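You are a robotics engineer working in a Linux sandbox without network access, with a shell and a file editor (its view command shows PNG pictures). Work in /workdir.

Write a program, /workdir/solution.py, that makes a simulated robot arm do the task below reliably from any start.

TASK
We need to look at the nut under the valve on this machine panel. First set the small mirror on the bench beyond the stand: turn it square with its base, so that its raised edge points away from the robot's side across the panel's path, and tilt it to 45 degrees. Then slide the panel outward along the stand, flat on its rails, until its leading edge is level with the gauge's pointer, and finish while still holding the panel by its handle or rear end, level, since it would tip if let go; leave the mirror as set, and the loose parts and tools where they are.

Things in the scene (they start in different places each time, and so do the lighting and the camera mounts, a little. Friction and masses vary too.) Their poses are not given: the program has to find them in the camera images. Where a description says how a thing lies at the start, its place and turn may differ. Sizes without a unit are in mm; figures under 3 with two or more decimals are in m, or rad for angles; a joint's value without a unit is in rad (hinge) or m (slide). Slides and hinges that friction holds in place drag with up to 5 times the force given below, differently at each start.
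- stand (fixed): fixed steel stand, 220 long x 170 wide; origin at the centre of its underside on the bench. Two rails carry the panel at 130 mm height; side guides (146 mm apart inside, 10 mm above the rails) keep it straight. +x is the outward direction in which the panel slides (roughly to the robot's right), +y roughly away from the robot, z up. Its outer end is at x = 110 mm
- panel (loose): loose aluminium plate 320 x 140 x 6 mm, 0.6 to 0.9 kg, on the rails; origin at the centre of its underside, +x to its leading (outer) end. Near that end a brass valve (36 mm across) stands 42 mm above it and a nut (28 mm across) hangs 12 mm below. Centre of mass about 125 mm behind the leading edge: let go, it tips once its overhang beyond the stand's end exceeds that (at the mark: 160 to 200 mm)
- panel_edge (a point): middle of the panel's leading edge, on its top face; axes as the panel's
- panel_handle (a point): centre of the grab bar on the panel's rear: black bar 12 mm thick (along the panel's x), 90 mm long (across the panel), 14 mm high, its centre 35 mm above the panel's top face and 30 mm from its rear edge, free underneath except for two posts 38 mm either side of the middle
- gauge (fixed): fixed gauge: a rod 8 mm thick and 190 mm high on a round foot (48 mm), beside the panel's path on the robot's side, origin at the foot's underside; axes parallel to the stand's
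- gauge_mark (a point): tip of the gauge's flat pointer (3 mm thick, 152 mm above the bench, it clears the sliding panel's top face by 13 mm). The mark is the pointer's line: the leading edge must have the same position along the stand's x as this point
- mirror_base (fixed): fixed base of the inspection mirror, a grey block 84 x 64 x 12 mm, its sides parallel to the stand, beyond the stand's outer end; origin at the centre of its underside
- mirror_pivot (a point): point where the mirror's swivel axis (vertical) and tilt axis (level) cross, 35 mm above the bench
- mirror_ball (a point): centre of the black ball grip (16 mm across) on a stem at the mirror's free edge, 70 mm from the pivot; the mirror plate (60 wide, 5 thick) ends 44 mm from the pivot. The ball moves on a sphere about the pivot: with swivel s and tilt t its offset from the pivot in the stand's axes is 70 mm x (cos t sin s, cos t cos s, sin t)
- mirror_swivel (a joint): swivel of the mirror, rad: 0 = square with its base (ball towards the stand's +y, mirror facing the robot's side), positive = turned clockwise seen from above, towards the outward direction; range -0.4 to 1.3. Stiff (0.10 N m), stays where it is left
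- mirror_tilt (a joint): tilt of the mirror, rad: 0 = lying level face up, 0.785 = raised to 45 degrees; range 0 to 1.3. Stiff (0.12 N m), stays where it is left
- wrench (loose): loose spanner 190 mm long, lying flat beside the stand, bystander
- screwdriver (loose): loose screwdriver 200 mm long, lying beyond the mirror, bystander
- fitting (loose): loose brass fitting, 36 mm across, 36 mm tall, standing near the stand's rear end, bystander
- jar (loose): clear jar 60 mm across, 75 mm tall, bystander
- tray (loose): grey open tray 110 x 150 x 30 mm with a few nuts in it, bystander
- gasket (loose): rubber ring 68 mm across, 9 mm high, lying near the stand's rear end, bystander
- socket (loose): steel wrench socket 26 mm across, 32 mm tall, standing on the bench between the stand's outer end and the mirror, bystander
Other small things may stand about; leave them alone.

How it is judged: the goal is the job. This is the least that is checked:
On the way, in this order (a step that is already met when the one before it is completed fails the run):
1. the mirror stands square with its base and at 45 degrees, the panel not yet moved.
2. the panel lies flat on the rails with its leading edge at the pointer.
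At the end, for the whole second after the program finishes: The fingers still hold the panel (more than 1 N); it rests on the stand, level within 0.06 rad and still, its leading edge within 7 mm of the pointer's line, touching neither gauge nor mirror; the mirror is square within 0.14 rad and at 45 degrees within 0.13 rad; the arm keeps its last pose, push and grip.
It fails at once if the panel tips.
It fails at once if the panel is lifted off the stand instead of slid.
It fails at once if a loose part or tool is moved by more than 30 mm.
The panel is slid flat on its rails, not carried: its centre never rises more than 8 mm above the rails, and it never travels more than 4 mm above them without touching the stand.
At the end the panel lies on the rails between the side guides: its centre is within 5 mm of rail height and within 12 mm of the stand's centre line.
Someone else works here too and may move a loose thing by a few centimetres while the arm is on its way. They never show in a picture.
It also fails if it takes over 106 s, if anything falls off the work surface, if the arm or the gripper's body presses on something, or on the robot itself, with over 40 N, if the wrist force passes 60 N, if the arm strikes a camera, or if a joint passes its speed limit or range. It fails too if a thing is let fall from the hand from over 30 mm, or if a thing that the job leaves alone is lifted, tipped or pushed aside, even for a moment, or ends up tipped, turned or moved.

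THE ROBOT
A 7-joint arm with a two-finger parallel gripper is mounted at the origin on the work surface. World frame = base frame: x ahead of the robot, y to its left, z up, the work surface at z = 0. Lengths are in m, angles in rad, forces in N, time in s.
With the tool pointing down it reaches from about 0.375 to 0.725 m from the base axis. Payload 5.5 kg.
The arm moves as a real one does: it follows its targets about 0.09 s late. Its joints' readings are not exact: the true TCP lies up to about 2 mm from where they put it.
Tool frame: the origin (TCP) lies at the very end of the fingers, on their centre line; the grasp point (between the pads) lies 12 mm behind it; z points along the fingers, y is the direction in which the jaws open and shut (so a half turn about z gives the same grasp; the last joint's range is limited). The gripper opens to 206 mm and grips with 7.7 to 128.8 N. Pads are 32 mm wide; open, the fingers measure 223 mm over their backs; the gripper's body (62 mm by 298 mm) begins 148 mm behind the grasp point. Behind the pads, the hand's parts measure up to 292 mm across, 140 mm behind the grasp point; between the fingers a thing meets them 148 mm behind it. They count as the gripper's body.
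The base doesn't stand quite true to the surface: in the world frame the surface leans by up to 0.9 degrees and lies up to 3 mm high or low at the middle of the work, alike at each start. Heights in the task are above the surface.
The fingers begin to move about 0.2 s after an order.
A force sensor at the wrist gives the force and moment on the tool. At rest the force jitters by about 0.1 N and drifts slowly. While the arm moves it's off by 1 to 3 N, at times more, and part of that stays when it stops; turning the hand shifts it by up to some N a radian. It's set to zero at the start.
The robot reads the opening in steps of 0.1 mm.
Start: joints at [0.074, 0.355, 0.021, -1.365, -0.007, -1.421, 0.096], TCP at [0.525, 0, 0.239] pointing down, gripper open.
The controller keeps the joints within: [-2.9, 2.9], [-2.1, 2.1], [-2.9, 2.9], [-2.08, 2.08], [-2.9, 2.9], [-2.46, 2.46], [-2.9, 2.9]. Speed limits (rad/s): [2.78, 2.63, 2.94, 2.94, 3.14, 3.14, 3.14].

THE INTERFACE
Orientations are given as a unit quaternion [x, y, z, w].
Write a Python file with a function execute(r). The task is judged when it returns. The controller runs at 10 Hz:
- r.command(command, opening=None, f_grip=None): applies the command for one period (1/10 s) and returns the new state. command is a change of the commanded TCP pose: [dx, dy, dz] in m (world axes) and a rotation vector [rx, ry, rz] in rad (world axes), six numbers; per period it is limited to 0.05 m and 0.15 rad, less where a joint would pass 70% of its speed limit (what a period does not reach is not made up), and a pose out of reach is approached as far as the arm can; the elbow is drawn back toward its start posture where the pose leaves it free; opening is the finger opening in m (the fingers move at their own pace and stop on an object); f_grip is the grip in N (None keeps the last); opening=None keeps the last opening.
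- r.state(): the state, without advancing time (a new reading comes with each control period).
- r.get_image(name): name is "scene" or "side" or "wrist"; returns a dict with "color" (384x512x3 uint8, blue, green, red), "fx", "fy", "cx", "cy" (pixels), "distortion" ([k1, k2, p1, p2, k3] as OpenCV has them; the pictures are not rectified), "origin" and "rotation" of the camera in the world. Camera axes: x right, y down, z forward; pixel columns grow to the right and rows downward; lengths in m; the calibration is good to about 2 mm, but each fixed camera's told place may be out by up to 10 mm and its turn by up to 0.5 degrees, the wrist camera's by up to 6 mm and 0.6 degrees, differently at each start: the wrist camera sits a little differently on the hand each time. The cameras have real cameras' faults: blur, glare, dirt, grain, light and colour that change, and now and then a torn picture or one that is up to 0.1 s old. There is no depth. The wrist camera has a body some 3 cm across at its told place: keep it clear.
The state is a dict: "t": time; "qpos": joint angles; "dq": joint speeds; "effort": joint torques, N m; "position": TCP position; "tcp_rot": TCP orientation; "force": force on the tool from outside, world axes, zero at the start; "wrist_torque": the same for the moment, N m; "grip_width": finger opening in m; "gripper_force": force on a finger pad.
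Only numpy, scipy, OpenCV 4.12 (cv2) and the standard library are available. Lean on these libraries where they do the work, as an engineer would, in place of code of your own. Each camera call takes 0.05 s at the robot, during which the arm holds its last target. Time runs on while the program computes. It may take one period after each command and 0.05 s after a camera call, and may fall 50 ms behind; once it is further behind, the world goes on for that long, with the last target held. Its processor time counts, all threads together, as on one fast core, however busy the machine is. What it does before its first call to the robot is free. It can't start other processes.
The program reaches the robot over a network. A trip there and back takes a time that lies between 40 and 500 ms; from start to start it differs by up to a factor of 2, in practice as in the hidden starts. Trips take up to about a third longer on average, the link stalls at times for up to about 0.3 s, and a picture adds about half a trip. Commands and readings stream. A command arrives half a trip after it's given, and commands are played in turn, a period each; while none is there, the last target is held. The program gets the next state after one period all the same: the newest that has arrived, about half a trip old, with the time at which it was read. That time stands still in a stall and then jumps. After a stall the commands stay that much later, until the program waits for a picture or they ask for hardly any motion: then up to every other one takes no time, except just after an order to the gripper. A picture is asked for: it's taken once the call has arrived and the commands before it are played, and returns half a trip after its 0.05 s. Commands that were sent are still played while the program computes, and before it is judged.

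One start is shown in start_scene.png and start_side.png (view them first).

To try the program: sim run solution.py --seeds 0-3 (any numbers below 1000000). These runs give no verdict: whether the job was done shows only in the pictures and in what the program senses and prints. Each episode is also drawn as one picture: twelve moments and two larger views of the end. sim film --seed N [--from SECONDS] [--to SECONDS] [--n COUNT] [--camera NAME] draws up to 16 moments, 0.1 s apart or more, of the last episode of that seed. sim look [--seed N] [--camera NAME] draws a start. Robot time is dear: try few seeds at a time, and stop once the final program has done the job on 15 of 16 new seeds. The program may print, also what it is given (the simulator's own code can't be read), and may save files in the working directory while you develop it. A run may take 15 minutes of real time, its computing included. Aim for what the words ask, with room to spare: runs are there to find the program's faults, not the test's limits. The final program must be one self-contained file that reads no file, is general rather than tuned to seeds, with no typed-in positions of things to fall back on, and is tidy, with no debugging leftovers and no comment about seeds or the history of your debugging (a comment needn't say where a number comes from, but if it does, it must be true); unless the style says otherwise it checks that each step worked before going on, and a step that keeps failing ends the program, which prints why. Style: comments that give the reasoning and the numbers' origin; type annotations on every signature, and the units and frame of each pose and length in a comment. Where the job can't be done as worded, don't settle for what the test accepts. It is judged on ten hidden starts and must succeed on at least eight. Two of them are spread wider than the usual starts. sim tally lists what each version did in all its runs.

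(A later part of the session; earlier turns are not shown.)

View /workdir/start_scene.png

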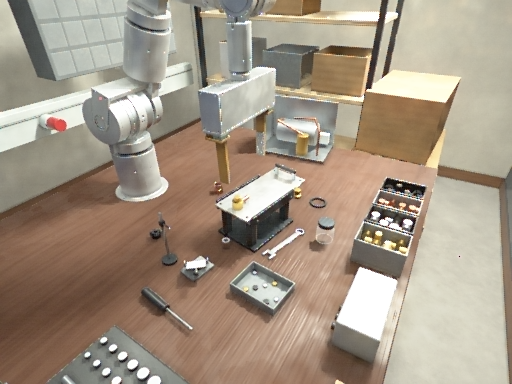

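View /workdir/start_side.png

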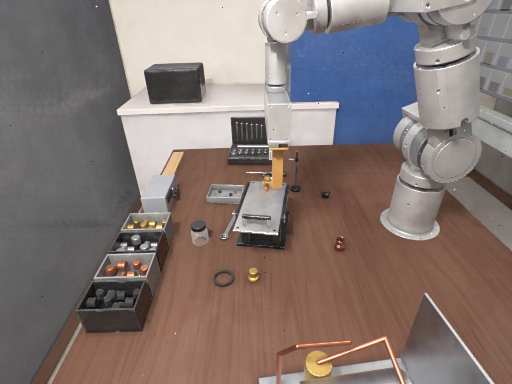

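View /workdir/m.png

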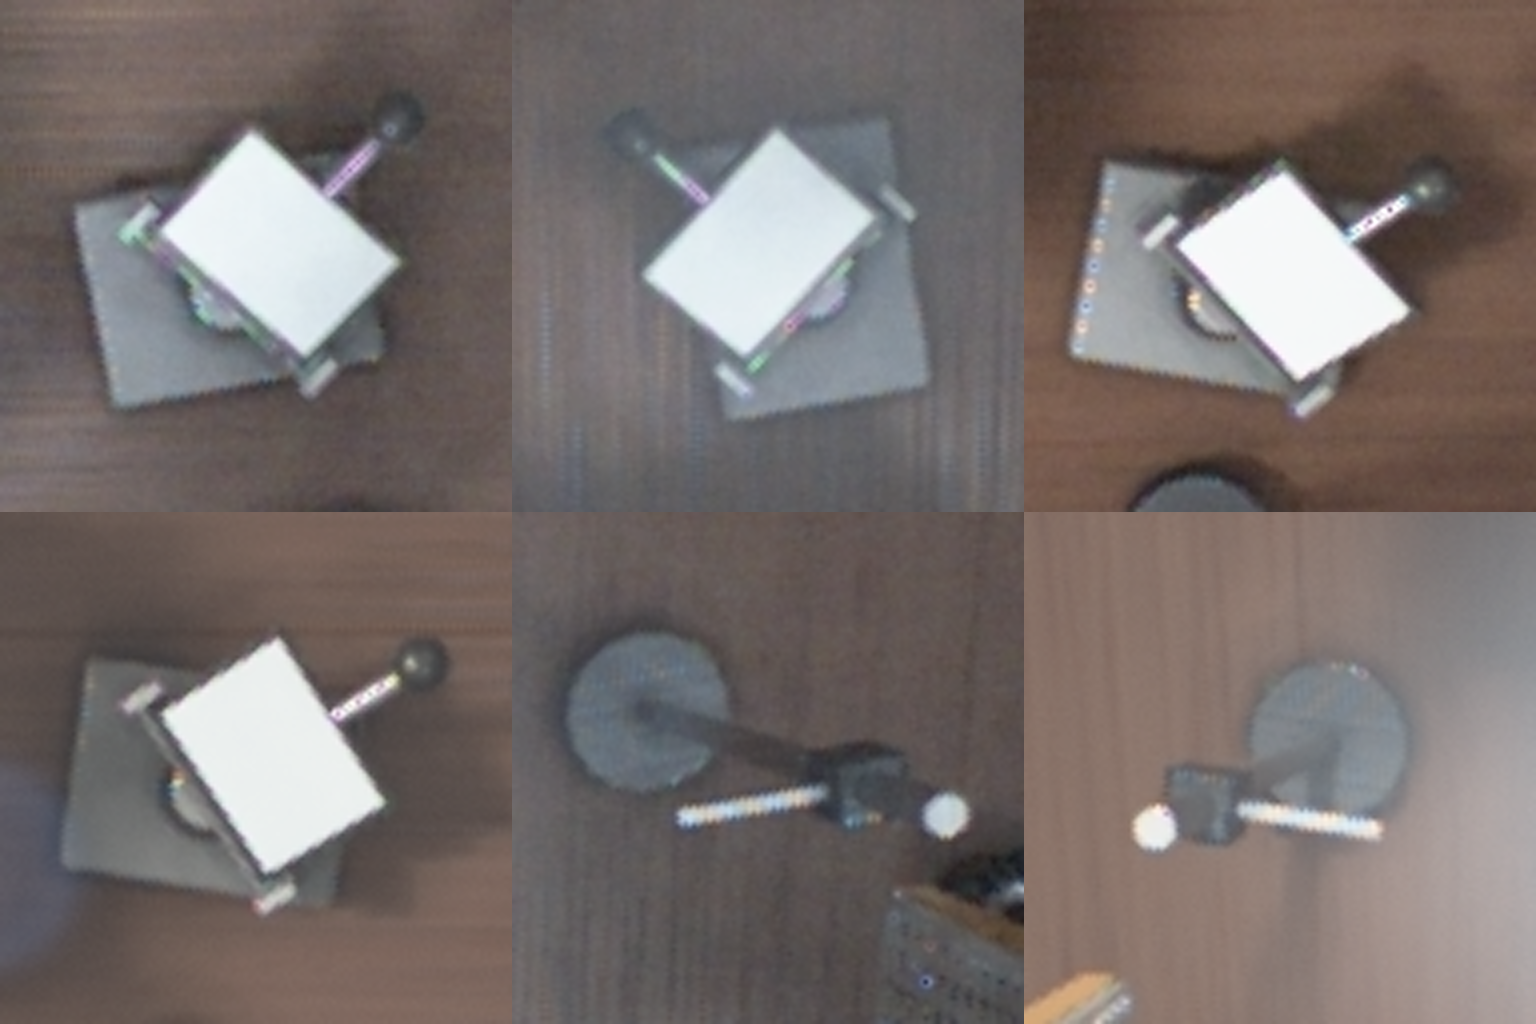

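```bash
cd /workdir; cat > dev/o.py <<'E'
import cv2,numpy as np,pickle
from scipy.spatial.transform import Rotation as Ro
def ortho(im,z,c,yaw,w,h,res):
    R=Ro.from_quat(im['rotation']).as_matrix()
    u,v=np.meshgrid((np.arange(w)-w/2)*res,-(np.arange(h)-h/2)*res)
    P=np.stack([c[0]+u*np.cos(yaw)-v*np.sin(yaw),c[1]+u*np.sin(yaw)+v*np.cos(yaw),u*0+z],-1).reshape(-1,3)
    K=np.array([[im['fx'],0,im['cx']],[0,im['fy'],im['cy']],[0,0,1]])
    Q=(P-im['origin'])@R; q=Q[:,:2]/Q[:,2:]*im['fx']+[im['cx'],im['cy']]
    return cv2.remap(cv2.undistort(im['color'],K,im['distortion']),q.reshape(h,w,2).astype('f4'),None,cv2.INTER_CUBIC)
if __name__=='__main__':
    o=[]
    for i in range(3):
        d=pickle.load(open(f'data/e1_{i}.pkl','rb'))
        print(d[1][1]['distortion'],d[1][1]['fx'],d[1][1]['cx'],d[1][1]['cy'])
        o.append(np.hstack([ortho(d[k][1],0.136,(0.53,y),-np.pi/2,800,500,0.0005) for k,y in((1,0.03),(2,-0.1))]))
    cv2.imwrite('m.png',(255*(np.vstack(o)/255.)**.7).astype('u1'))
E
python3 dev/o.py; for s in 3 4 5 6 7 8 9 10 11 12 13 14; do sim look --seed $s --camera wrist; done >/dev/null; python3 -c "
import cv2,numpy as np
im=[cv2.imread(f'pics/look_{i}.png')[:300] for i in range(10,22)]
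cv2.imwrite('m0.png',np.vstack([np.hstack(im[3*i:3*i+3]) for i in range(4)]))"; ls pics
```

View /workdir/m.png

```text
[ 0.16 -0.22  0.    0.    0.  ] 393.6 255.58 167.1
[ 0.16 -0.22  0.    0.    0.  ] 393.6 255.58 167.1
[ 0.16 -0.22  0.    0.    0.  ] 393.6 255.58 167.1
film_1_0.png
film_4_0.png
film_4_1.png
film_4_2.png
look_1.png
look_10.png
look_11.png
look_12.png
look_13.png
look_14.png
look_15.png
look_16.png
look_17.png
look_18.png
look_19.png
look_2.png
look_20.png
look_21.png
look_3.png
look_4.png
look_5.png
look_6.png
look_7.png
look_8.png
look_9.png
```

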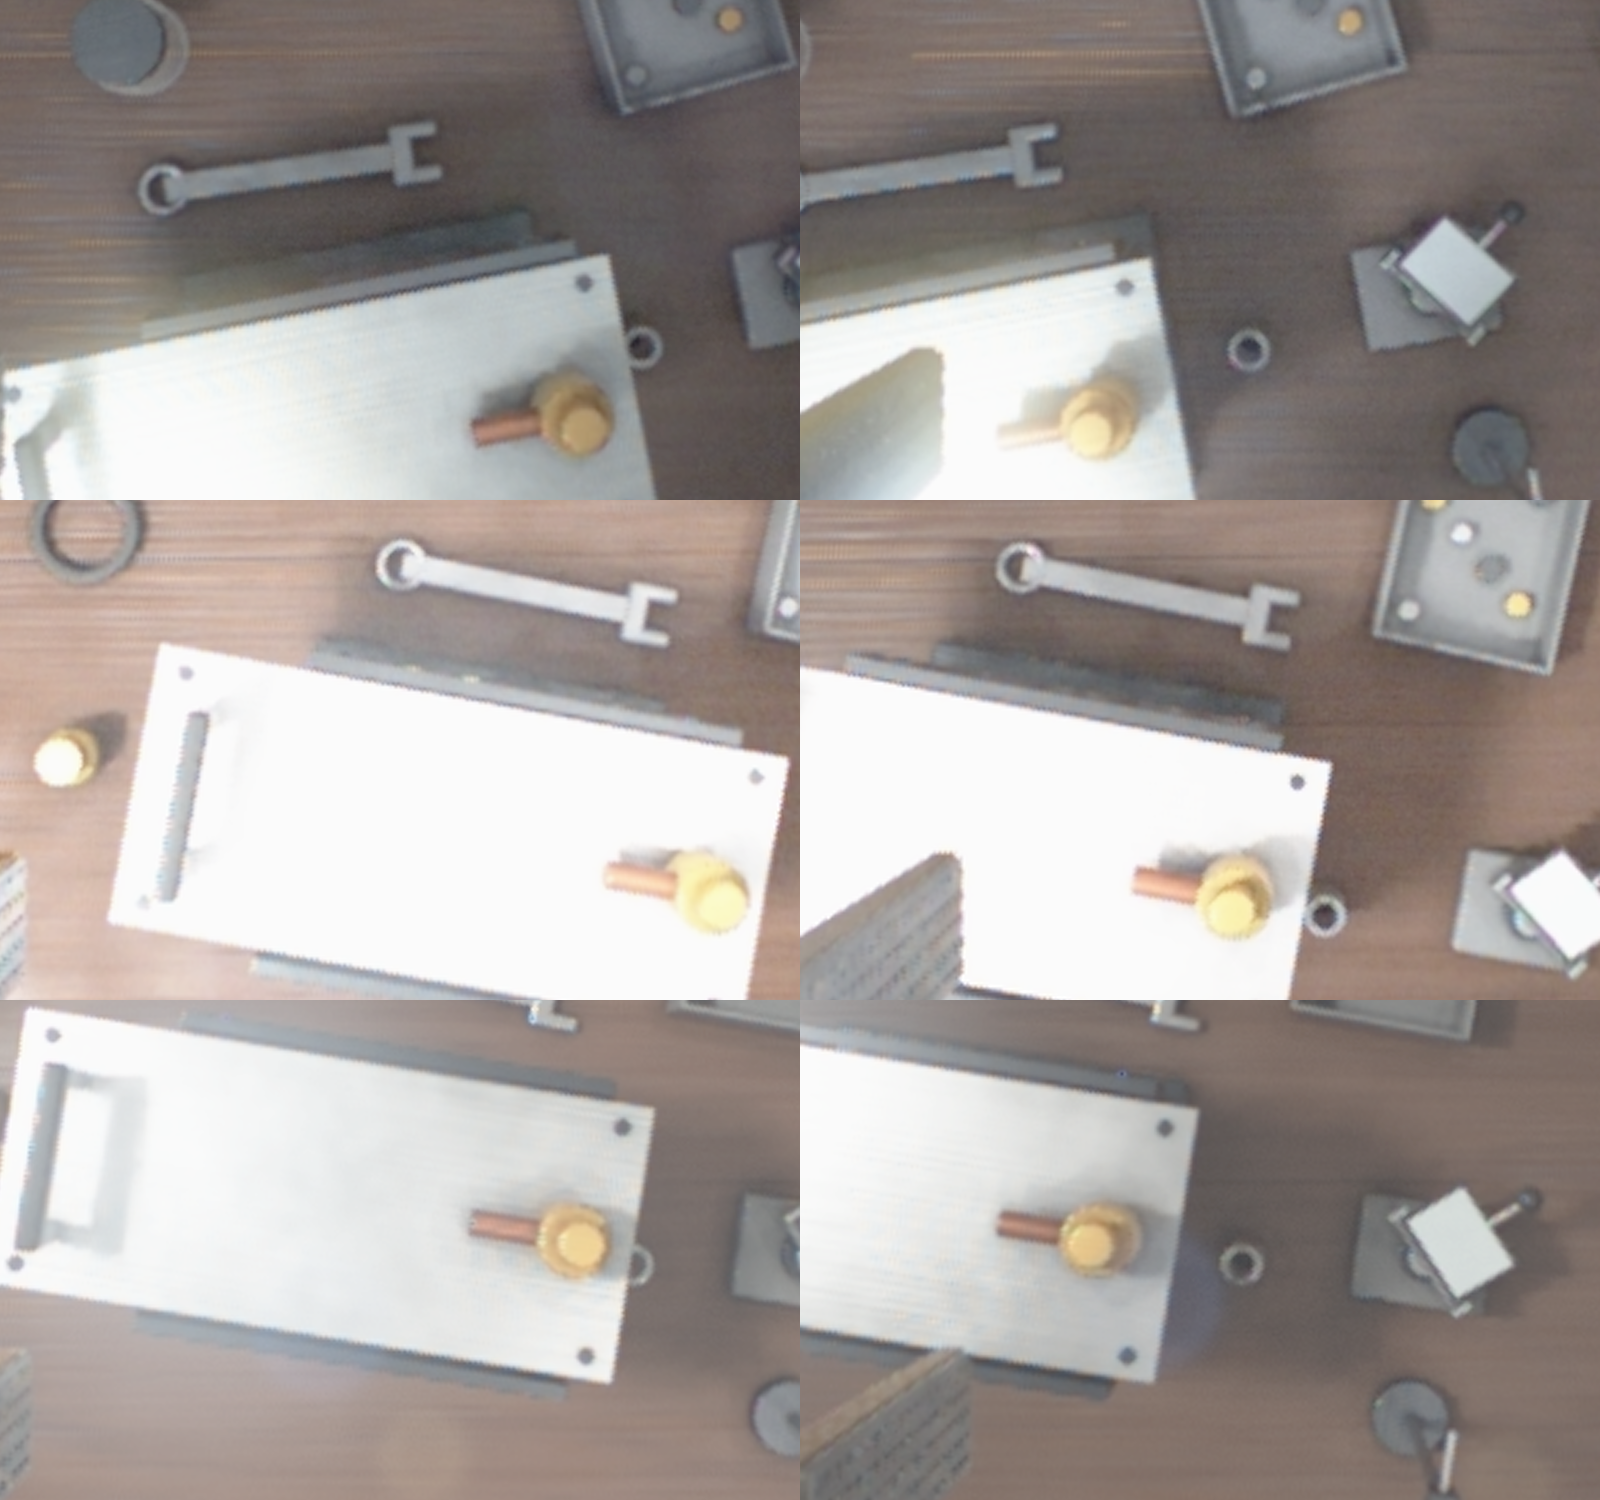

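View /workdir/m0.png

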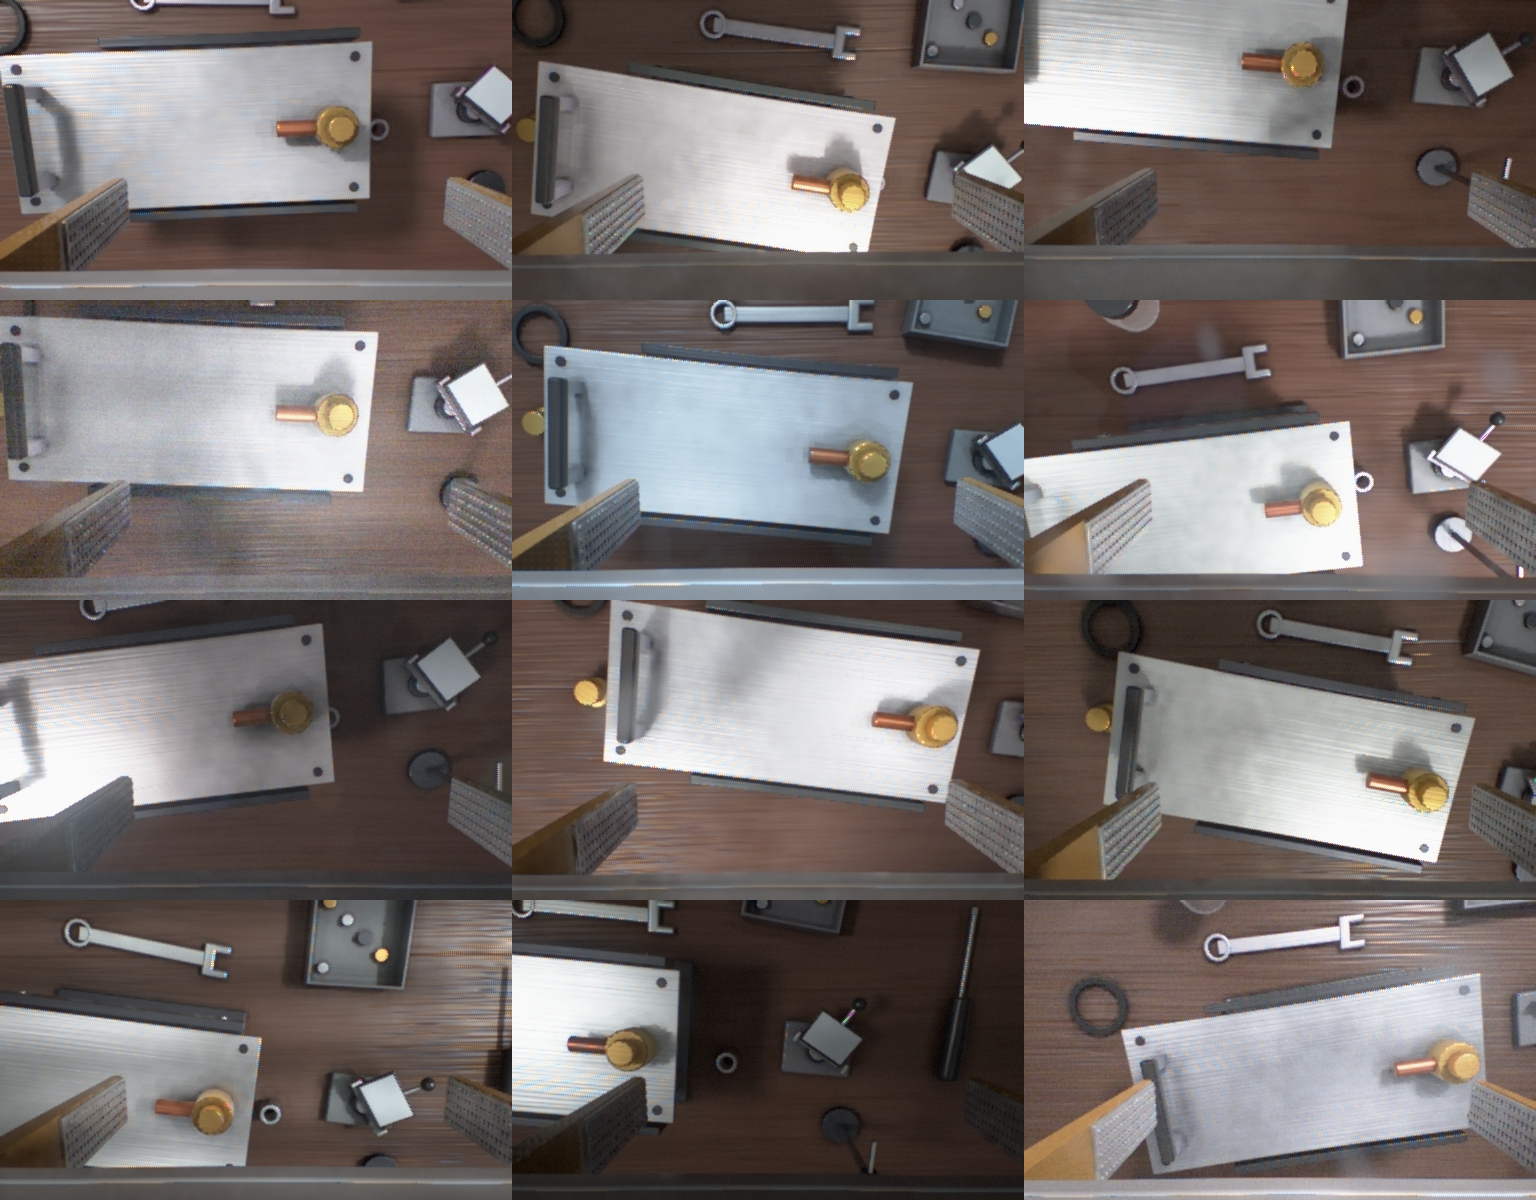

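```bash
cd /workdir; cat > dev/vis.py <<'E'
from __future__ import annotations

from dataclasses import dataclass, field
from itertools import product
from typing import Any, Callable, Iterable

import cv2
import numpy as np
from scipy.optimize import least_squares
from scipy.spatial.transform import Rotation

Array = np.ndarray
cv2.setNumThreads(1)

# Sizes from the task, m.
PANEL_LENGTH, PANEL_WIDTH, PANEL_TOP = 0.320, 0.140, 0.136
HANDLE_X, HANDLE_Z = 0.030 - PANEL_LENGTH / 2, PANEL_TOP + 0.035   # panel frame; above the bench
PIVOT_Z, BALL_ARM, BALL_RADIUS = 0.035, 0.070, 0.008
BASE_HALF, BASE_TOP = (0.042, 0.032), 0.012
FOOT_RADIUS, ROD_TOP, POINTER_TOP = 0.024, 0.190, 0.1535
# Sizes measured in wrist pictures, m.
DIM = dict(g0=0.003,g1=0.043,gw=0.028,gz=0.003,sw=0.002,foot=0.008,cap=0.0045,capz=0.190,p0=0.010,p1=0.042,pw=0.002,px=0.,bx=0.,by=0.,ball=0.008,fr=0.024,pz=0.1535)

BRIGHT, GREY, DARK = range(3)


@dataclass
class Camera:
    origin: Array
    rotation: Array
    focal: Array
    centre: Array

    def project(self, points: Array) -> Array:
        local = (points - self.origin) @ self.rotation
        return local[..., :2] / local[..., 2:] * self.focal + self.centre


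class View:
    def __init__(self, image: dict[str, Any]) -> None:
        self.told = Camera(np.array(image["origin"]), Rotation.from_quat(image["rotation"]).as_matrix(),
                           np.array([image["fx"], image["fy"]]), np.array([image["cx"], image["cy"]]))
        matrix = np.array([[image["fx"], 0, image["cx"]], [0, image["fy"], image["cy"]], [0, 0, 1]])
        self.color = cv2.undistort(image["color"], matrix, np.array(image["distortion"]))
        blue, green, red = cv2.split(self.color.astype(np.float32))
        self.channels = [cv2.GaussianBlur((blue + green) / 2, (0, 0), 0.7),
                         cv2.GaussianBlur(200 * (blue + green - 2 * red) / (blue + green + 2 * red + 40), (0, 0), 1.2),
                         cv2.GaussianBlur(-red, (0, 0), 0.9)]
        self.clear = np.zeros(blue.shape, np.uint8)
        cv2.fillPoly(self.clear, [np.array([(8, 8), (503, 8), (503, 180), (430, 158), (430, 238), (145, 238), (145, 158), (115, 158), (8, 215)])], 1)
        self.grain = [float(np.median(np.linalg.norm(gradient(c), axis=2)[self.clear > 0])) for c in self.channels]

    def directions(self, channel: int, blur: float) -> Array:
        slope = gradient(cv2.GaussianBlur(self.channels[channel], (0, 0), blur))
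        size = np.linalg.norm(slope, axis=2)
        return slope * (self.clear / (size + 3 * np.median(size[self.clear > 0]) + 1e-3))[..., None].astype(np.float32)


def gradient(channel: Array) -> Array:
    return np.dstack([cv2.Sobel(channel, cv2.CV_32F, 1, 0, scale=1 / 8), cv2.Sobel(channel, cv2.CV_32F, 0, 1, scale=1 / 8)])


def sample(image: Array, pixels: Array) -> Array:
    return cv2.remap(image, pixels.astype(np.float32), None, cv2.INTER_LINEAR)


def turn(yaw: float) -> Array:
    c, s = np.cos(yaw), np.sin(yaw)
    return np.array([[c, -s, 0], [s, c, 0], [0, 0, 1]])


def side(start, end, count: int, channel: int) -> Array:
    start, end = np.array(start, float), np.array(end, float)
    along = (np.arange(count)[:, None] + 1) / (count + 1)
    return np.column_stack([start + along * (end - start), np.tile([*(end - start) / np.linalg.norm(end - start), channel], (count, 1))])


def rectangle(x0, x1, y0, y1, z, counts, channel: int) -> Array:
    corners = [(x0, y0, z), (x1, y0, z), (x1, y1, z), (x0, y1, z)]
    return np.vstack([side(corners[i], corners[(i + 1) % 4], counts[i], channel) for i in range(4)])


def ring(radius: float, z: float, count: int, channel: int) -> Array:
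    angle = np.arange(count) * 2 * np.pi / count
    c, s, one = np.cos(angle), np.sin(angle), np.ones(count)
    return np.column_stack([radius * c, radius * s, z * one, -s, c, 0 * one, channel * one])


def placed(outline: Array, rotation: Array, origin) -> Array:
    return np.column_stack([outline[:, :3] @ rotation.T + origin, outline[:, 3:6] @ rotation.T, outline[:, 6]])


def silhouette(outline: Array, eye: Array) -> Array:
    to_eye = eye - outline[:, :3]
    facing = to_eye[:, 0] * outline[:, 4] - to_eye[:, 1] * outline[:, 3] > 0
    outline[facing, 2] = 0
    return outline

def build():
    global PANEL_RIM,GLASS,BASE_RIM,BALL_RIM,FOOT_RIM,GAUGE_TOP
    d=DIM
    PANEL_RIM = rectangle(-PANEL_LENGTH / 2, PANEL_LENGTH / 2, -PANEL_WIDTH / 2, PANEL_WIDTH / 2, PANEL_TOP, (24, 16, 24, 16), BRIGHT)
    GLASS = np.vstack([rectangle(-d['gw'], d['gw'], d['g0'], d['g1'], d['gz'], (10, 8, 10, 8), BRIGHT), rectangle(-d['sw'], d['sw'], 0.046, 0.061, 0, (0, 4, 0, 4), BRIGHT)])
    BASE_RIM = rectangle(-BASE_HALF[0]+d['bx'], BASE_HALF[0]+d['bx'], -BASE_HALF[1]+d['by'], BASE_HALF[1]+d['by'], BASE_TOP, (10, 0, 0, 10), GREY)
    BALL_RIM = ring(d['ball'], 0, 16, DARK)
    FOOT_RIM = ring(d['fr'], d['foot'], 24, GREY)
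    GAUGE_TOP = np.vstack([rectangle(-d['pw']+d['px'], d['pw']+d['px'], d['p0'], d['p1'], d['pz'], (0, 10, 1, 10), BRIGHT), ring(d['cap'], d['capz'], 10, BRIGHT)])
build()

def panel_outline(pose: Array, eye: Array) -> Array:
    return placed(PANEL_RIM, turn(pose[2]), (pose[0], pose[1], 0))


def gauge_outline(pose: Array, eye: Array) -> Array:
    frame = turn(pose[2]), (pose[0], pose[1], 0)
    return np.vstack([placed(GAUGE_TOP, *frame), silhouette(placed(FOOT_RIM, *frame), eye)])


def ball_centre(pose: Array) -> Array:
    x, y, yaw, swivel, tilt = pose
    return turn(yaw - swivel) @ [0, BALL_ARM * np.cos(tilt), BALL_ARM * np.sin(tilt)] + [x, y, PIVOT_Z]


def mirror_outline(pose: Array, eye: Array) -> Array:
    x, y, yaw, swivel, tilt = pose
    c, s = np.cos(tilt), np.sin(tilt)
    plate = turn(yaw - swivel) @ [[1, 0, 0], [0, c, -s], [0, s, c]]
    ball = ball_centre(pose)
    a, b, h = (eye - ball) / np.linalg.norm(eye - ball)
    n = np.hypot(a, h)
    facing_eye = np.array([[h / n, -a * b / n, a], [0, n, b], [-a / n, -b * h / n, h]])
    return np.vstack([placed(GLASS, plate, (x, y, PIVOT_Z)), placed(BALL_RIM, facing_eye, ball),
                      silhouette(placed(BASE_RIM, turn(yaw), (x, y, 0)), eye)])


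Shape = Callable[[Array, Array], Array]


def inward(camera: Camera, outline: Array) -> Array:
    tangent = camera.project(outline[:, :3] + 1e-4 * outline[:, 3:6]) - camera.project(outline[:, :3])
    return tangent[:, ::-1] * [1, -1] / np.linalg.norm(tangent, axis=1, keepdims=True)


def search(view: View, camera: Camera, shape: Shape, guess: Array, reach, step: float, angles) -> tuple[Array, float]:
    axes = [np.arange(-r, r + step / 2, step) for r in reach]
    shifts = np.array([(x, y, 0) for x, y in product(*axes)]) @ turn(guess[2]).T
    moved = (shifts @ camera.rotation).astype(np.float32)
    blur = 0.5 * step * camera.focal[0] / camera.origin[2]
    fields = {int(c): view.directions(int(c), blur) for c in np.unique(shape(guess, camera.origin)[:, 6])}
    best, best_score = guess, -1.0
    for angle in angles:
        pose = np.r_[guess[:2], angle]
        outline = shape(pose, camera.origin)
        normals = inward(camera, outline).astype(np.float32)
        local = ((outline[:, :3] - camera.origin) @ camera.rotation).astype(np.float32)
        score = np.zeros(len(shifts), np.float32)
        for channel, directions in fields.items():
            own = outline[:, 6] == channel
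            x, y, z = (moved[:, i, None] + local[own, i] for i in range(3))
            u, v = x / z * float(camera.focal[0]) + float(camera.centre[0]), y / z * float(camera.focal[1]) + float(camera.centre[1])
            score += cv2.remap(directions, u, v, cv2.INTER_NEAREST).reshape(len(shifts), -1) @ normals[own].ravel()
        top = int(score.argmax())
        if score[top] / len(outline) > best_score:
            best, best_score = np.r_[guess[:2] + shifts[top, :2], angle], float(score[top] / len(outline))
    return best, best_score


@dataclass
class Edges:
    index: Array
    pixel: Array
    normal: Array
    weight: Array
    visible: int

    def misses(self, camera: Camera, outline: Array) -> Array:
        return np.sum((camera.project(outline[self.index, :3]) - self.pixel) * self.normal, axis=1)


def find_edges(view: View, camera: Camera, outline: Array, reach: float) -> Edges:
    pixels, normals = camera.project(outline[:, :3]), inward(camera, outline)
    offsets = np.arange(-reach - 0.5, reach + 0.6, 0.5)
    across = pixels[:, None] + offsets[:, None] * normals[:, None]
    along = normals[:, None, ::-1] * [1, -1]
    profile, grain = np.zeros(across.shape[:2]), np.zeros(len(outline))
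    for channel, image in enumerate(view.channels):
        own = outline[:, 6] == channel
        if own.any():
            profile[own] = np.mean([sample(image, (across + k * along)[own]) for k in (-1, 0, 1)], axis=0)
            grain[own] = view.grain[channel]
    rise = profile[:, 2:] - profile[:, :-2]
    peak = rise.argmax(axis=1)
    visible = sample(view.clear, across).min(axis=1) > 0
    index = np.flatnonzero(visible & (peak > 0) & (peak < rise.shape[1] - 1) & (rise.max(axis=1) > 1.5 * grain))
    before, top, after = (rise[index, peak[index] + k] for k in (-1, 0, 1))
    offset = offsets[peak[index] + 1] + 0.25 * (after - before) / (2 * top - before - after + 1e-9)
    return Edges(index, pixels[index] + offset[:, None] * normals[index], normals[index], top / (top + 4 * grain[index]), int(visible.sum()))


def refine(view: View, camera: Camera, shape: Shape, pose: Array, spread: Array) -> tuple[Array, Edges]:
    for reach in (4, 3, 2.5):
        edges, start = find_edges(view, camera, shape(pose, camera.origin), reach), pose
        def residuals(x: Array) -> Array:
            return np.r_[edges.weight * edges.misses(camera, shape(start + x * spread, camera.origin)), x]
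        pose = start + spread * least_squares(residuals, np.zeros(len(pose)), loss="soft_l1", f_scale=0.5, max_nfev=6).x
    return pose, edges
E
cat > dev/t1.py <<'E'
import sys; sys.path.insert(0,'dev')
from vis import *
import pickle,time
np.set_printoptions(precision=4,suppress=True)
def draw(v,cam,o,e,c,h=80,z=3):
    p=cam.project(o[:,:3]); c=p.mean(0).astype(int)
    im=cv2.resize(v.color,None,fx=z,fy=z,interpolation=cv2.INTER_CUBIC)
    for q in p: cv2.circle(im,tuple(np.round((q+.5)*z-.5).astype(int)),1,(0,0,255),-1)
    for q in e.pixel: cv2.circle(im,tuple(np.round((q+.5)*z-.5).astype(int)),1,(0,255,0),-1)
    return cv2.getRectSubPix(im,(2*h*z,2*h*z),tuple(map(float,c*z)))
rows=[]
for i in range(3):
    d=pickle.load(open(f'data/e1_{i}.pkl','rb'))
    t=time.process_time()
    v=View(d[1][1])
    p,sc=search(v,v.told,panel_outline,np.array([.53,.03,-np.pi/2]),(.22,.16),.006,[[a] for a in -np.pi/2+np.arange(-.6,.61,.04)])
    p,e=refine(v,v.told,panel_outline,p,np.array([.01,.01,.05]))
    print('panel',p,sc,len(e.index),e.visible,e.misses(v.told,panel_outline(p,0)).std(),time.process_time()-t)
    row=[]
    for k in (2,5,6,7):
        v=View(d[k][1]); t=time.process_time()
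        g=np.r_[p[:2]+(turn(p[2])@[.30,0,0])[:2],p[2],.8,.2]
        m,sc=search(v,v.told,mirror_outline,g,(.09,.05),.003,product([p[2]],np.arange(-.4,1.31,.12),(.1,.4,.7)))
        m,e=refine(v,v.told,mirror_outline,m,np.array([.01,.01,.01,.1,.1]))
        print(' mirror',m,turn(p[2]).T@np.r_[m[:2]-p[:2],0],sc,len(e.index),e.visible,time.process_time()-t)
        if k>2:row.append(draw(v,v.told,mirror_outline(m,v.told.origin),e,0,50))
        g=np.r_[p[:2]+(turn(p[2])@[.32,-.11,0])[:2],p[2]]
        m,sc=search(v,v.told,gauge_outline,g,(.09,.05),.002,[[p[2]]])
        m,e=refine(v,v.told,gauge_outline,m,np.array([.01,.01,.01]))
        print(' gauge',m,turn(p[2]).T@np.r_[m[:2]-p[:2],0],sc,len(e.index),e.visible,time.process_time()-t)
        if k in(2,6,7):row.append(draw(v,v.told,gauge_outline(m,v.told.origin),e,0,50))
    rows.append(np.hstack(row))
cv2.imwrite('m.png',np.vstack(rows))
E
OMP_NUM_THREADS=1 python3 dev/t1.py
```

View /workdir/m.png

```text
panel [ 0.4285  0.0698 -1.3785] 0.4113953113555908 36 36 0.13551623741598512 0.11113276600000005
 mirror [ 0.4875 -0.2272 -1.3788  0.9335  0.1475] [0.3028 0.0011 0.    ] 0.7651118636131287 79 80 0.07305107499999997
 gauge [ 0.3879 -0.269  -1.3829] [ 0.3248 -0.1046  0.    ] 0.5122838020324707 39 39 0.09649298299999998
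 mirror [ 0.4871 -0.2275 -1.3777  0.9163  0.1892] [0.3031 0.0007 0.    ] 0.7486159801483154 78 80 0.07818548999999997
 gauge [ 0.386  -0.2686 -1.3785] [ 0.324  -0.1064  0.    ] 0.1520342379808426 12 12 0.10529651100000004
 mirror [ 0.4935 -0.2281 -1.3801  0.9147  0.205 ] [0.3048 0.0069 0.    ] 0.7204399108886719 74 80 0.07896115000000004
 gauge [ 0.3967 -0.2693 -1.3937] [ 0.3267 -0.096   0.    ] 0.6554563641548157 42 51 0.10854139299999999
 mirror [ 0.4869 -0.2344 -1.3798  0.903   0.2454] [ 0.3097 -0.0008  0.    ] 0.6943324208259583 78 80 0.0788238200000001
 gauge [ 0.3872 -0.2754 -1.3852] [ 0.331  -0.1066  0.    ] 0.4433358907699585 32 33 0.10653657200000011
panel [ 0.4854  0.0058 -1.7501] 0.7596800327301025 73 73 0.25205557623368047 0.11259354600000004
 mirror [ 0.4116 -0.2905 -1.7523  0.6789  0.2657] [ 0.3047 -0.0197  0.    ] 0.7043880224227905 74 80 0.07247247599999995
 gauge [ 0.3276 -0.2928 -1.7501] [ 0.322 -0.102  0.   ] 0.060438189655542374 0 0 0.08866760900000004
 mirror [ 0.4107 -0.2916 -1.7507  0.6744  0.2722] [ 0.306  -0.0204  0.    ] 0.5909940004348755 57 63 0.07561945700000017
 gauge [ 0.3726 -0.2685 -1.7501] [ 0.29  -0.062  0.   ] 0.03375362232327461 0 7 0.09595126300000012
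 mirror [ 0.4152 -0.287  -1.7475  0.6616  0.2553] [ 0.3006 -0.0168  0.    ] 0.2830697000026703 51 80 0.07718778000000004
 gauge [ 0.3274 -0.2823 -1.7692] [ 0.3117 -0.1041  0.    ] 0.6201673746109009 44 45 0.1059462120000001
 mirror [ 0.4155 -0.2957 -1.75    0.6763  0.2653] [ 0.3091 -0.015   0.    ] 0.656257152557373 69 70 0.08898089799999997
 gauge [ 0.3253 -0.1968 -1.7501] [ 0.2279 -0.1213  0.    ] 0.08456899225711823 3 51 0.1150253080000001
panel [ 0.5575  0.071  -1.731 ] 0.8278940916061401 77 77 0.15255245090930708 0.11139475600000015
 mirror [ 0.509  -0.2257 -1.7245  0.8363  0.1743] [ 0.3006 -0.0005  0.    ] 0.7876294255256653 79 80 0.07524744800000005
 gauge [ 0.4063 -0.2177 -1.7236] [ 0.3091 -0.1032  0.    ] 0.6651116609573364 44 45 0.09677732500000014
 mirror [ 0.5087 -0.225  -1.7259  0.8313  0.1865] [ 0.3    -0.0009  0.    ] 0.7431842088699341 75 80 0.0698926529999997
 gauge [ 0.406  -0.2176 -1.7335] [ 0.3091 -0.1035  0.    ] 0.31316202878952026 17 17 0.09553290300000006
 mirror [ 0.5089 -0.2172 -1.7283  0.8305  0.1089] [ 0.2923 -0.002   0.    ] 0.5600855946540833 70 80 0.0738077370000001
 gauge [ 0.4078 -0.2099 -1.7375] [ 0.3012 -0.1029  0.    ] 0.6607061624526978 43 46 0.10210442900000016
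 mirror [ 0.5158 -0.2255 -1.7294  0.8295  0.2051] [0.2994 0.0062 0.    ] 0.5887467265129089 67 80 0.08246839399999972
 gauge [ 0.4159 -0.218  -1.7291] [ 0.3079 -0.0936  0.    ] 0.7210465669631958 46 55 0.10804352300000009
```

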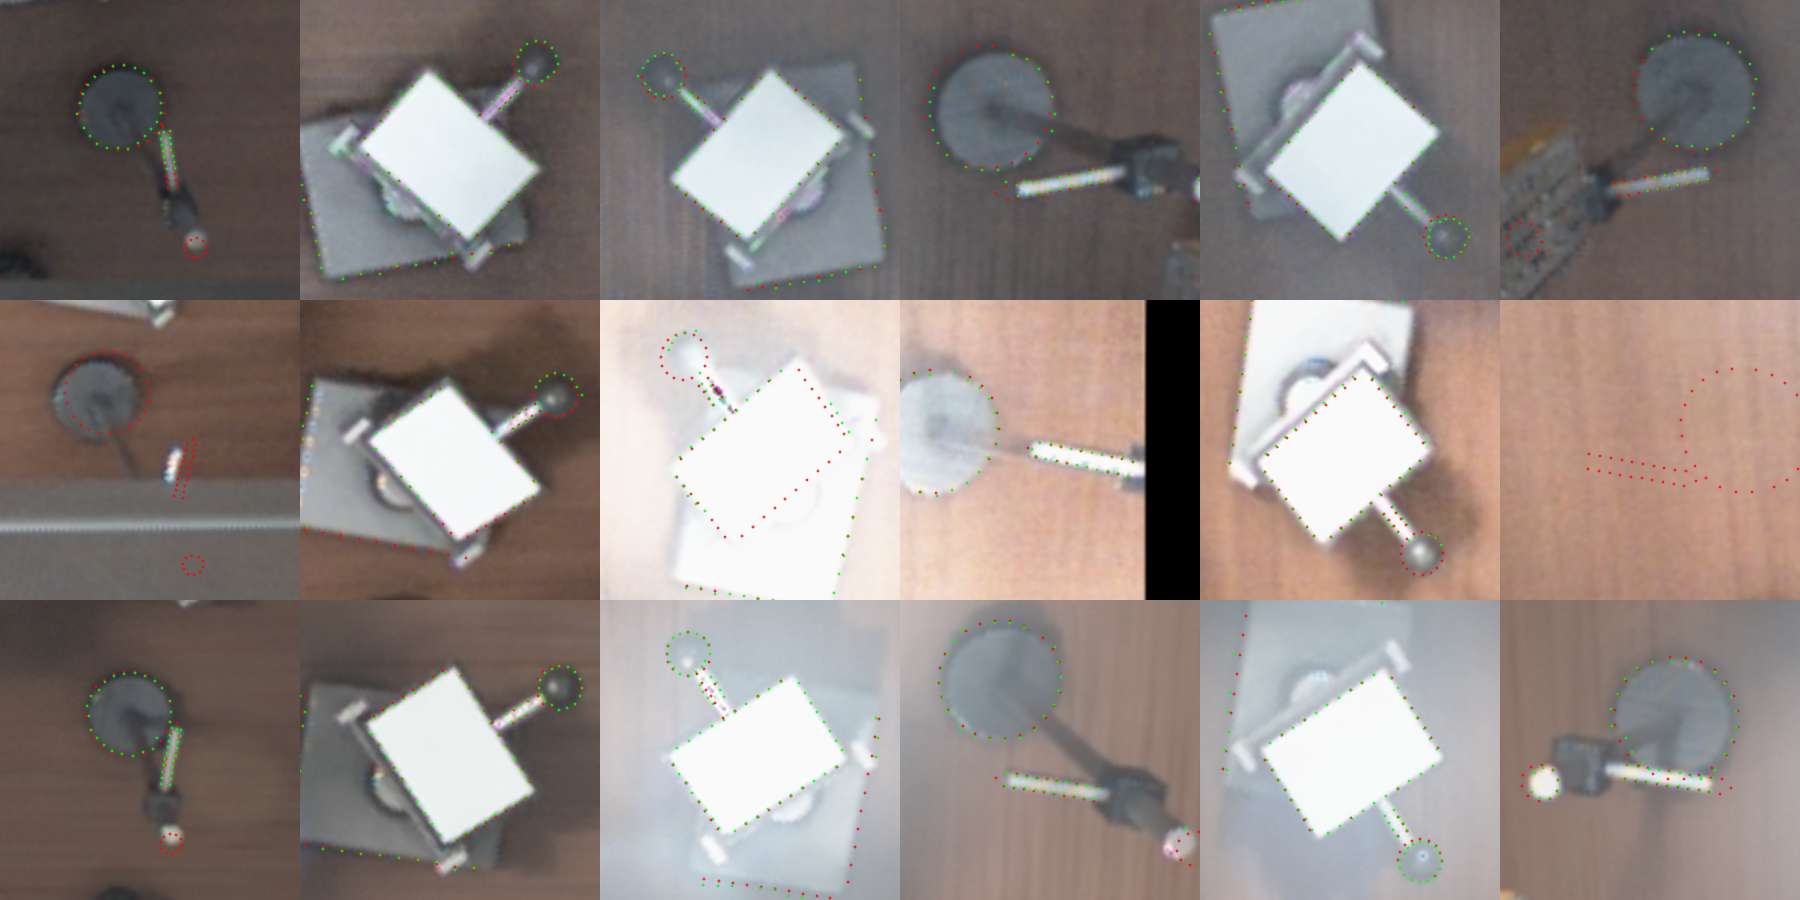

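```bash
cd /workdir; python3 - <<'E'
s=open('dev/vis.py').read()
s=s.replace('turn(pose[2]), (pose[0], pose[1], 0))\n\n\ndef gauge','turn(pose[2] + pose[3]), (pose[0], pose[1], 0))\n\n\ndef gauge')
s+='''

WORK_CENTRE = np.array([0.55, 0.0, 0.0])

class Failure(Exception):
    pass

@dataclass
class Sighting:
    view: View
    shape: Shape
    keys: tuple[str, ...]
    pose: Array
    edges: Edges


def good_share(edges, camera, outline):
    return float(np.sum(np.abs(edges.misses(camera, outline)) < 1.2) / len(outline))

class Scene:
    def __init__(self) -> None:
        self.value, self.prior, self.sightings, self.views = {}, {}, [], []
        self.declare("mount", np.zeros(6), [0.003] * 3 + [0.005] * 3)
        self.declare("bench", np.zeros(3), [0.002, 0.008, 0.008])
        self.declare("focal", np.zeros(1), [0.002])

    def declare(self, key, guess, spread):
        self.value[key] = np.array(guess, float)
        self.prior[key] = (np.array(guess, float), np.array(spread, float))

    def add_view(self, image):
        view = View(image)
        view.key = f"view{len(self.views)}"
        self.views.append(view)
        self.declare(view.key, np.zeros(3), [0.0007] * 3)
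        return view

    def lean(self):
        return cv2.Rodrigues(np.r_[self.value["bench"][1:], 0])[0]

    def to_world(self, point):
        return self.lean() @ (point - WORK_CENTRE) + WORK_CENTRE + [0, 0, self.value["bench"][0]]

    def to_bench(self, point):
        return (point - WORK_CENTRE - [0, 0, self.value["bench"][0]]) @ self.lean() + WORK_CENTRE

    def camera(self, view):
        told, mount = view.told, self.value["mount"]
        return Camera(self.to_bench(told.origin + told.rotation @ mount[:3] + self.value[view.key]),
                      self.lean().T @ told.rotation @ cv2.Rodrigues(mount[3:])[0], told.focal*(1+self.value['focal'][0]), told.centre)

    def pose(self, keys):
        return np.concatenate([self.value[k] for k in keys])

    def misses(self, s):
        camera = self.camera(s.view)
        return s.edges.weight * s.edges.misses(camera, s.shape(self.pose(s.keys), camera.origin))

    def adjust(self):
        keys = list(self.value)
        mean, spread = (np.concatenate([self.prior[k][i] for k in keys]) for i in (0, 1))
        cuts = np.cumsum([len(self.value[k]) for k in keys])[:-1]
        def residuals(x):
            self.value.update(zip(keys, np.split(mean + x * spread, cuts)))
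            m = np.concatenate([self.misses(s) for s in self.sightings])
            return np.r_[m / (1 + (m / 0.7) ** 2) ** 0.25, x]
        fit = least_squares(residuals, (self.pose(keys) - mean) / spread, max_nfev=12, ftol=1e-3, method='trf')
        residuals(fit.x)
        return fit


DOWN = Rotation.from_quat([1, 0, 0, 0])

class Arm:
    def __init__(self, robot):
        self.robot = robot
        self.state = robot.state()
        self.pose = np.r_[self.state["position"], 0, 0]
        self.sync()

    def sync(self):
        self.position, self.rotation = np.array(self.state["position"]), Rotation.from_quat(self.state["tcp_rot"])

    def step(self, pose, opening=None, grip=None):
        rotation = hand_rotation(pose[3], pose[4])
        self.state = self.robot.command(np.r_[pose[:3] - self.position, (rotation * self.rotation.inv()).as_rotvec()], opening, grip)
        self.pose, self.position, self.rotation = pose.copy(), pose[:3].copy(), rotation

    def move(self, goal, speed=0.35, opening=None):
        start = self.pose
        change = goal - start
        duration = np.pi / 2 * max(np.linalg.norm(change[:3]) / speed, np.linalg.norm(change[3:]) / 1.35, 0.25)
        for share in eased(duration):
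            self.step(start + share * change, opening)
            opening = None

    def wait(self, duration):
        for _ in range(round(duration * 10)):
            self.step(self.pose)

    def picture(self):
        self.wait(0.4)
        return self.robot.get_image("wrist")

def eased(duration):
    n = int(np.ceil(duration * 10))
    return (1 - np.cos(np.pi * np.arange(1, n + 1) / n)) / 2

def hand_rotation(yaw, pitch):
    return Rotation.from_euler("ZY", [yaw, pitch]) * DOWN

def viewpoint(target, yaw, pitch, distance):
    position = target - hand_rotation(yaw, pitch).apply([0.055, -0.018, distance])
    radius = np.linalg.norm(position[:2])
    position[:2] *= np.clip(radius, 0.38, 0.70) / radius
    return np.r_[position, yaw, pitch]
'''
open('dev/vis2.py','w').write(s)
open('dev/e2.py','w').write(s+'''
import pickle,os
np.set_printoptions(precision=4,suppress=True)
def execute(r):
    arm=Arm(r); out=[]
    def snap(p):
        arm.move(p); im=arm.picture(); out.append(im); print(r.state()['t'],p,r.state()['position']-p[:3],r.state()['qpos']); return im
    v=View(snap(np.array([.5,.04,.44,0,0])))
    p,sc=search(v,v.told,panel_outline,np.array([.53,.04,-np.pi/2,0]),(.22,.16),.006,[[a,0] for a in -np.pi/2+np.arange(-.6,.61,.04)])
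    p,e=refine(v,v.told,panel_outline,p,np.array([.01,.01,.05,1e-6])); print(p,sc)
    T=np.r_[p[:2],0]+turn(p[2])@[.315,-.045,.06]; y=p[2]+np.pi/2
    for a,b in((0,0.05),(1.4,.25),(0,.35),(-1.4,.25)):
        snap(viewpoint(T,y+a,b,.21))
    snap(viewpoint(np.r_[p[:2],.136],y,0.1,.17))
    snap(np.r_[np.r_[p[:2],.22]+turn(p[2])@[HANDLE_X,0,0],y,0])
    pickle.dump(out,open(f'data/e2_{p[0]:.3f}_{p[1]:.3f}.pkl','wb'))
''')
E
sim run dev/e2.py --seeds 0,6,8,9,13
```

```text
seed 0: ran (19.57 s, 0.11 s of it while the program computed)
  peaks (forces smoothed over 0.04 s; joint_speed as a share of its limit): {'wrist_N': 4.45, 'joint_speed': 0.32}
  printed:
    1.7833 [0.5  0.04 0.44 0.   0.  ] [ 0.0001 -0.0001  0.0003] [ 0.0869  0.3327  0.1551 -0.8256 -0.0553 -1.9858  0.2115]
    [ 0.4853  0.0063 -1.752   0.    ] 0.8093248605728149
    4.9083 [ 0.3373 -0.3051  0.2725 -0.1812  0.05  ] [ 0.0007  0.0007 -0.0002] [-0.5013  0.279  -0.1474 -1.3969  0.0198 -1.5137 -0.4651]
    7.7333 [ 0.4007 -0.3029  0.2771  1.2188  0.25  ] [ 0.     -0.0006  0.0014] [-0.3642  0.2428  0.0546 -1.4921 -0.2669 -1.4218 -1.4884]
    10.5583 [ 0.401  -0.3168  0.2761 -0.1812  0.35  ] [0.0008 0.0003 0.0002] [-0.4925  0.6843  0.0228 -0.8219 -0.1212 -1.9683 -0.3199]
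    13.3167 [ 0.3663 -0.2939  0.2771 -1.5812  0.25  ] [0.0005 0.0004 0.0005] [-0.6891  0.4394 -0.1172 -1.1569  0.2282 -1.7241  0.7962]
    16.0667 [ 0.4449 -0.0046  0.3106 -0.1812  0.1   ] [ 0.0007 -0.0014  0.0005] [-0.0887  0.2257  0.2095 -1.3388 -0.0202 -1.676   0.2984]
    18.0083 [ 0.5087  0.1342  0.22   -0.1812  0.    ] [ 0.0008 -0.001   0.0006] [ 0.211   0.3262  0.19   -1.4499 -0.0641 -1.3704  0.5859]
seed 6: ran (20.95 s, 0.12 s of it while the program computed)
  peaks (forces smoothed over 0.04 s; joint_speed as a share of its limit): {'wrist_N': 4.3, 'joint_speed': 0.75}
  printed:
    2.0917 [0.5  0.04 0.44 0.   0.  ] [0.0001 0.0004 0.0005] [ 0.0879  0.3328  0.1553 -0.8249 -0.0555 -1.9863  0.2116]
    [ 0.58    0.0779 -1.6125  0.    ] 0.8454611897468567
    5.0917 [ 0.4767 -0.2511  0.2725 -0.0417  0.05  ] [ 0.0003  0.0002 -0.0006] [-0.3863  0.4345  0.0049 -1.1609 -0.0182 -1.5943 -0.3406]
    8.125 [ 0.5392 -0.2401  0.2771  1.3583  0.25  ] [ 0.0004 -0.0002  0.0009] [-0.2528  0.4358  0.1782 -1.2104 -0.3232 -1.5345 -1.4309]
    11.0833 [ 0.5415 -0.2538  0.2761 -0.0417  0.35  ] [-0.0026  0.0006 -0.0041] [-0.5152  0.9057  1.0359 -0.4058 -0.89   -2.342  -0.1772]
    14.05 [ 0.5039 -0.236   0.2771 -1.4417  0.25  ] [-0.0026  0.     -0.003 ] [-0.6908  0.5318  0.3285 -0.9856  0.0507 -1.7804  1.0015]
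    17.1417 [ 0.5415  0.0615  0.3106 -0.0417  0.1   ] [-0.0028 -0.0006 -0.0037] [-0.0772  0.4215  0.4541 -1.0786 -0.1527 -1.7773  0.3162]
    19.3333 [ 0.5854  0.2078  0.22   -0.0417  0.    ] [-0.0026 -0.0008 -0.0036] [ 0.2285  0.5176  0.3396 -1.1679 -0.1721 -1.489   0.5321]
seed 8: ran (18.78 s, 0.14 s of it while the program computed)
  peaks (forces smoothed over 0.04 s; joint_speed as a share of its limit): {'wrist_N': 2.88, 'joint_speed': 0.33}
  printed:
    1.8833 [0.5  0.04 0.44 0.   0.  ] [ 0.0001 -0.0002  0.0002] [ 0.0869  0.3328  0.1551 -0.8256 -0.0553 -1.9859  0.2115]
    [ 0.4809  0.105  -1.4529  0.    ] 0.7449287176132202
    4.5667 [ 0.4312 -0.2362  0.2725  0.1179  0.05  ] [ 0.0007  0.0011 -0.0003] [-0.3529  0.3323 -0.0436 -1.3151 -0.0077 -1.5384 -0.5131]
    7.25 [ 0.4912 -0.2154  0.2771  1.5179  0.25  ] [ 0.0005 -0.0007  0.0022] [-0.1926  0.2851  0.1129 -1.4309 -0.2858 -1.4227 -1.5605]
    10.025 [ 0.4956 -0.2286  0.2761  0.1179  0.35  ] [0.0006 0.0003 0.0002] [-0.2728  0.7691  0.0913 -0.6595 -0.1896 -2.0425 -0.3733]
    12.7083 [ 0.4556 -0.217   0.2771 -1.2821  0.25  ] [0.0005 0.0006 0.0004] [-0.4897  0.5158 -0.0442 -1.0288  0.1965 -1.7783  0.7745]
    15.5083 [0.4455 0.0827 0.3106 0.1179 0.1   ] [ 0.0009 -0.0008  0.0008] [ 0.1061  0.2418  0.2238 -1.318  -0.0349 -1.6832  0.2064]
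    17.325 [0.4656 0.2341 0.22   0.1179 0.    ] [ 0.0013 -0.0015  0.0007] [ 0.4161  0.3147  0.192  -1.4662 -0.0637 -1.3655  0.4949]
seed 9: stopped at 14.66 s: the arm or the gripper's body pressed on something with over 40 N (14.66 s, 0.12 s of it while the program computed)
  peaks (forces smoothed over 0.04 s; joint_speed as a share of its limit): {'wrist_N': 42.96, 'joint_speed': 0.77}
  printed:
    1.8 [0.5  0.04 0.44 0.   0.  ] [ 0.0002 -0.0002  0.0003] [ 0.0868  0.3327  0.1552 -0.8255 -0.0553 -1.9859  0.2116]
    [ 0.5644  0.1126 -1.4508  0.    ] 0.8288581967353821
    4.3917 [ 0.5155 -0.2287  0.2725  0.12    0.05  ] [ 0.0002  0.0002 -0.0007] [-0.3499  0.4801  0.0588 -1.0861 -0.047  -1.6231 -0.4197]
    7.0667 [ 0.5753 -0.2077  0.2771  1.52    0.25  ] [ 0.0001 -0.0004  0.0013] [-0.1998  0.4566  0.1999 -1.1768 -0.3386 -1.5262 -1.5225]
    9.85 [ 0.5798 -0.2209  0.2761  0.12    0.35  ] [-0.0023  0.0003 -0.0084] [-0.4646  0.9519  1.3592 -0.4317 -1.247  -2.3833 -0.3938]
    12.5333 [ 0.5398 -0.2094  0.2771 -1.28    0.25  ] [-0.0021  0.0008 -0.008 ] [-0.3002  1.0096  1.2465  0.4063 -1.4205 -2.4556  0.3655]
seed 13: ran (20.15 s, 0.11 s of it while the program computed)
  peaks (forces smoothed over 0.04 s; joint_speed as a share of its limit): {'wrist_N': 3.17, 'joint_speed': 0.34}
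  printed:
    2.025 [0.5  0.04 0.44 0.   0.  ] [ 0.0002 -0.0001  0.0002] [ 0.0871  0.333   0.1551 -0.8253 -0.0555 -1.9859  0.2116]
    [ 0.5588  0.2597 -1.661  -0.    ] 0.7199813723564148
    4.4833 [ 0.4397 -0.0639  0.2725 -0.0902  0.05  ] [0.0003 0.0001 0.0004] [-0.0095  0.2344 -0.0412 -1.4404  0.0114 -1.5163  0.0394]
    7.5 [ 0.5026 -0.0559  0.2771  1.3098  0.25  ] [ 0.0001 -0.0008  0.0008] [ 0.0858  0.3424  0.15   -1.3472 -0.271  -1.5759 -1.0645]
    10.4917 [ 0.5042 -0.0698  0.2761 -0.0902  0.35  ] [0.0006 0.0004 0.0003] [-0.0925  0.7047  0.0947 -0.753  -0.0366 -2.0338  0.0697]
    13.5083 [ 0.4675 -0.0501  0.2771 -1.4902  0.25  ] [0.0004 0.0004 0.0004] [-0.1586  0.3414 -0.1264 -1.2905  0.2759 -1.6013  1.2066]
    16.5417 [ 0.5195  0.2451  0.3106 -0.0902  0.1   ] [ 0.0007 -0.0004  0.0006] [ 0.3094  0.5103  0.3404 -0.9104 -0.1039 -1.8202  0.684 ]
    18.5917 [ 0.5705  0.3891  0.22   -0.0902  0.    ] [ 0.0015 -0.0013  0.0004] [ 0.5335  0.7133  0.3252 -0.8075 -0.2131 -1.6448  0.8596]
seed 0 drawn, picture: /workdir/pics/film_9_0.png
seed 6 drawn, picture: /workdir/pics/film_9_6.png
seed 8 drawn, picture: /workdir/pics/film_9_8.png
seed 9 drawn, picture: /workdir/pics/film_9_9.png
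seed 13 drawn, picture: /workdir/pics/film_9_13.png
5 run
```

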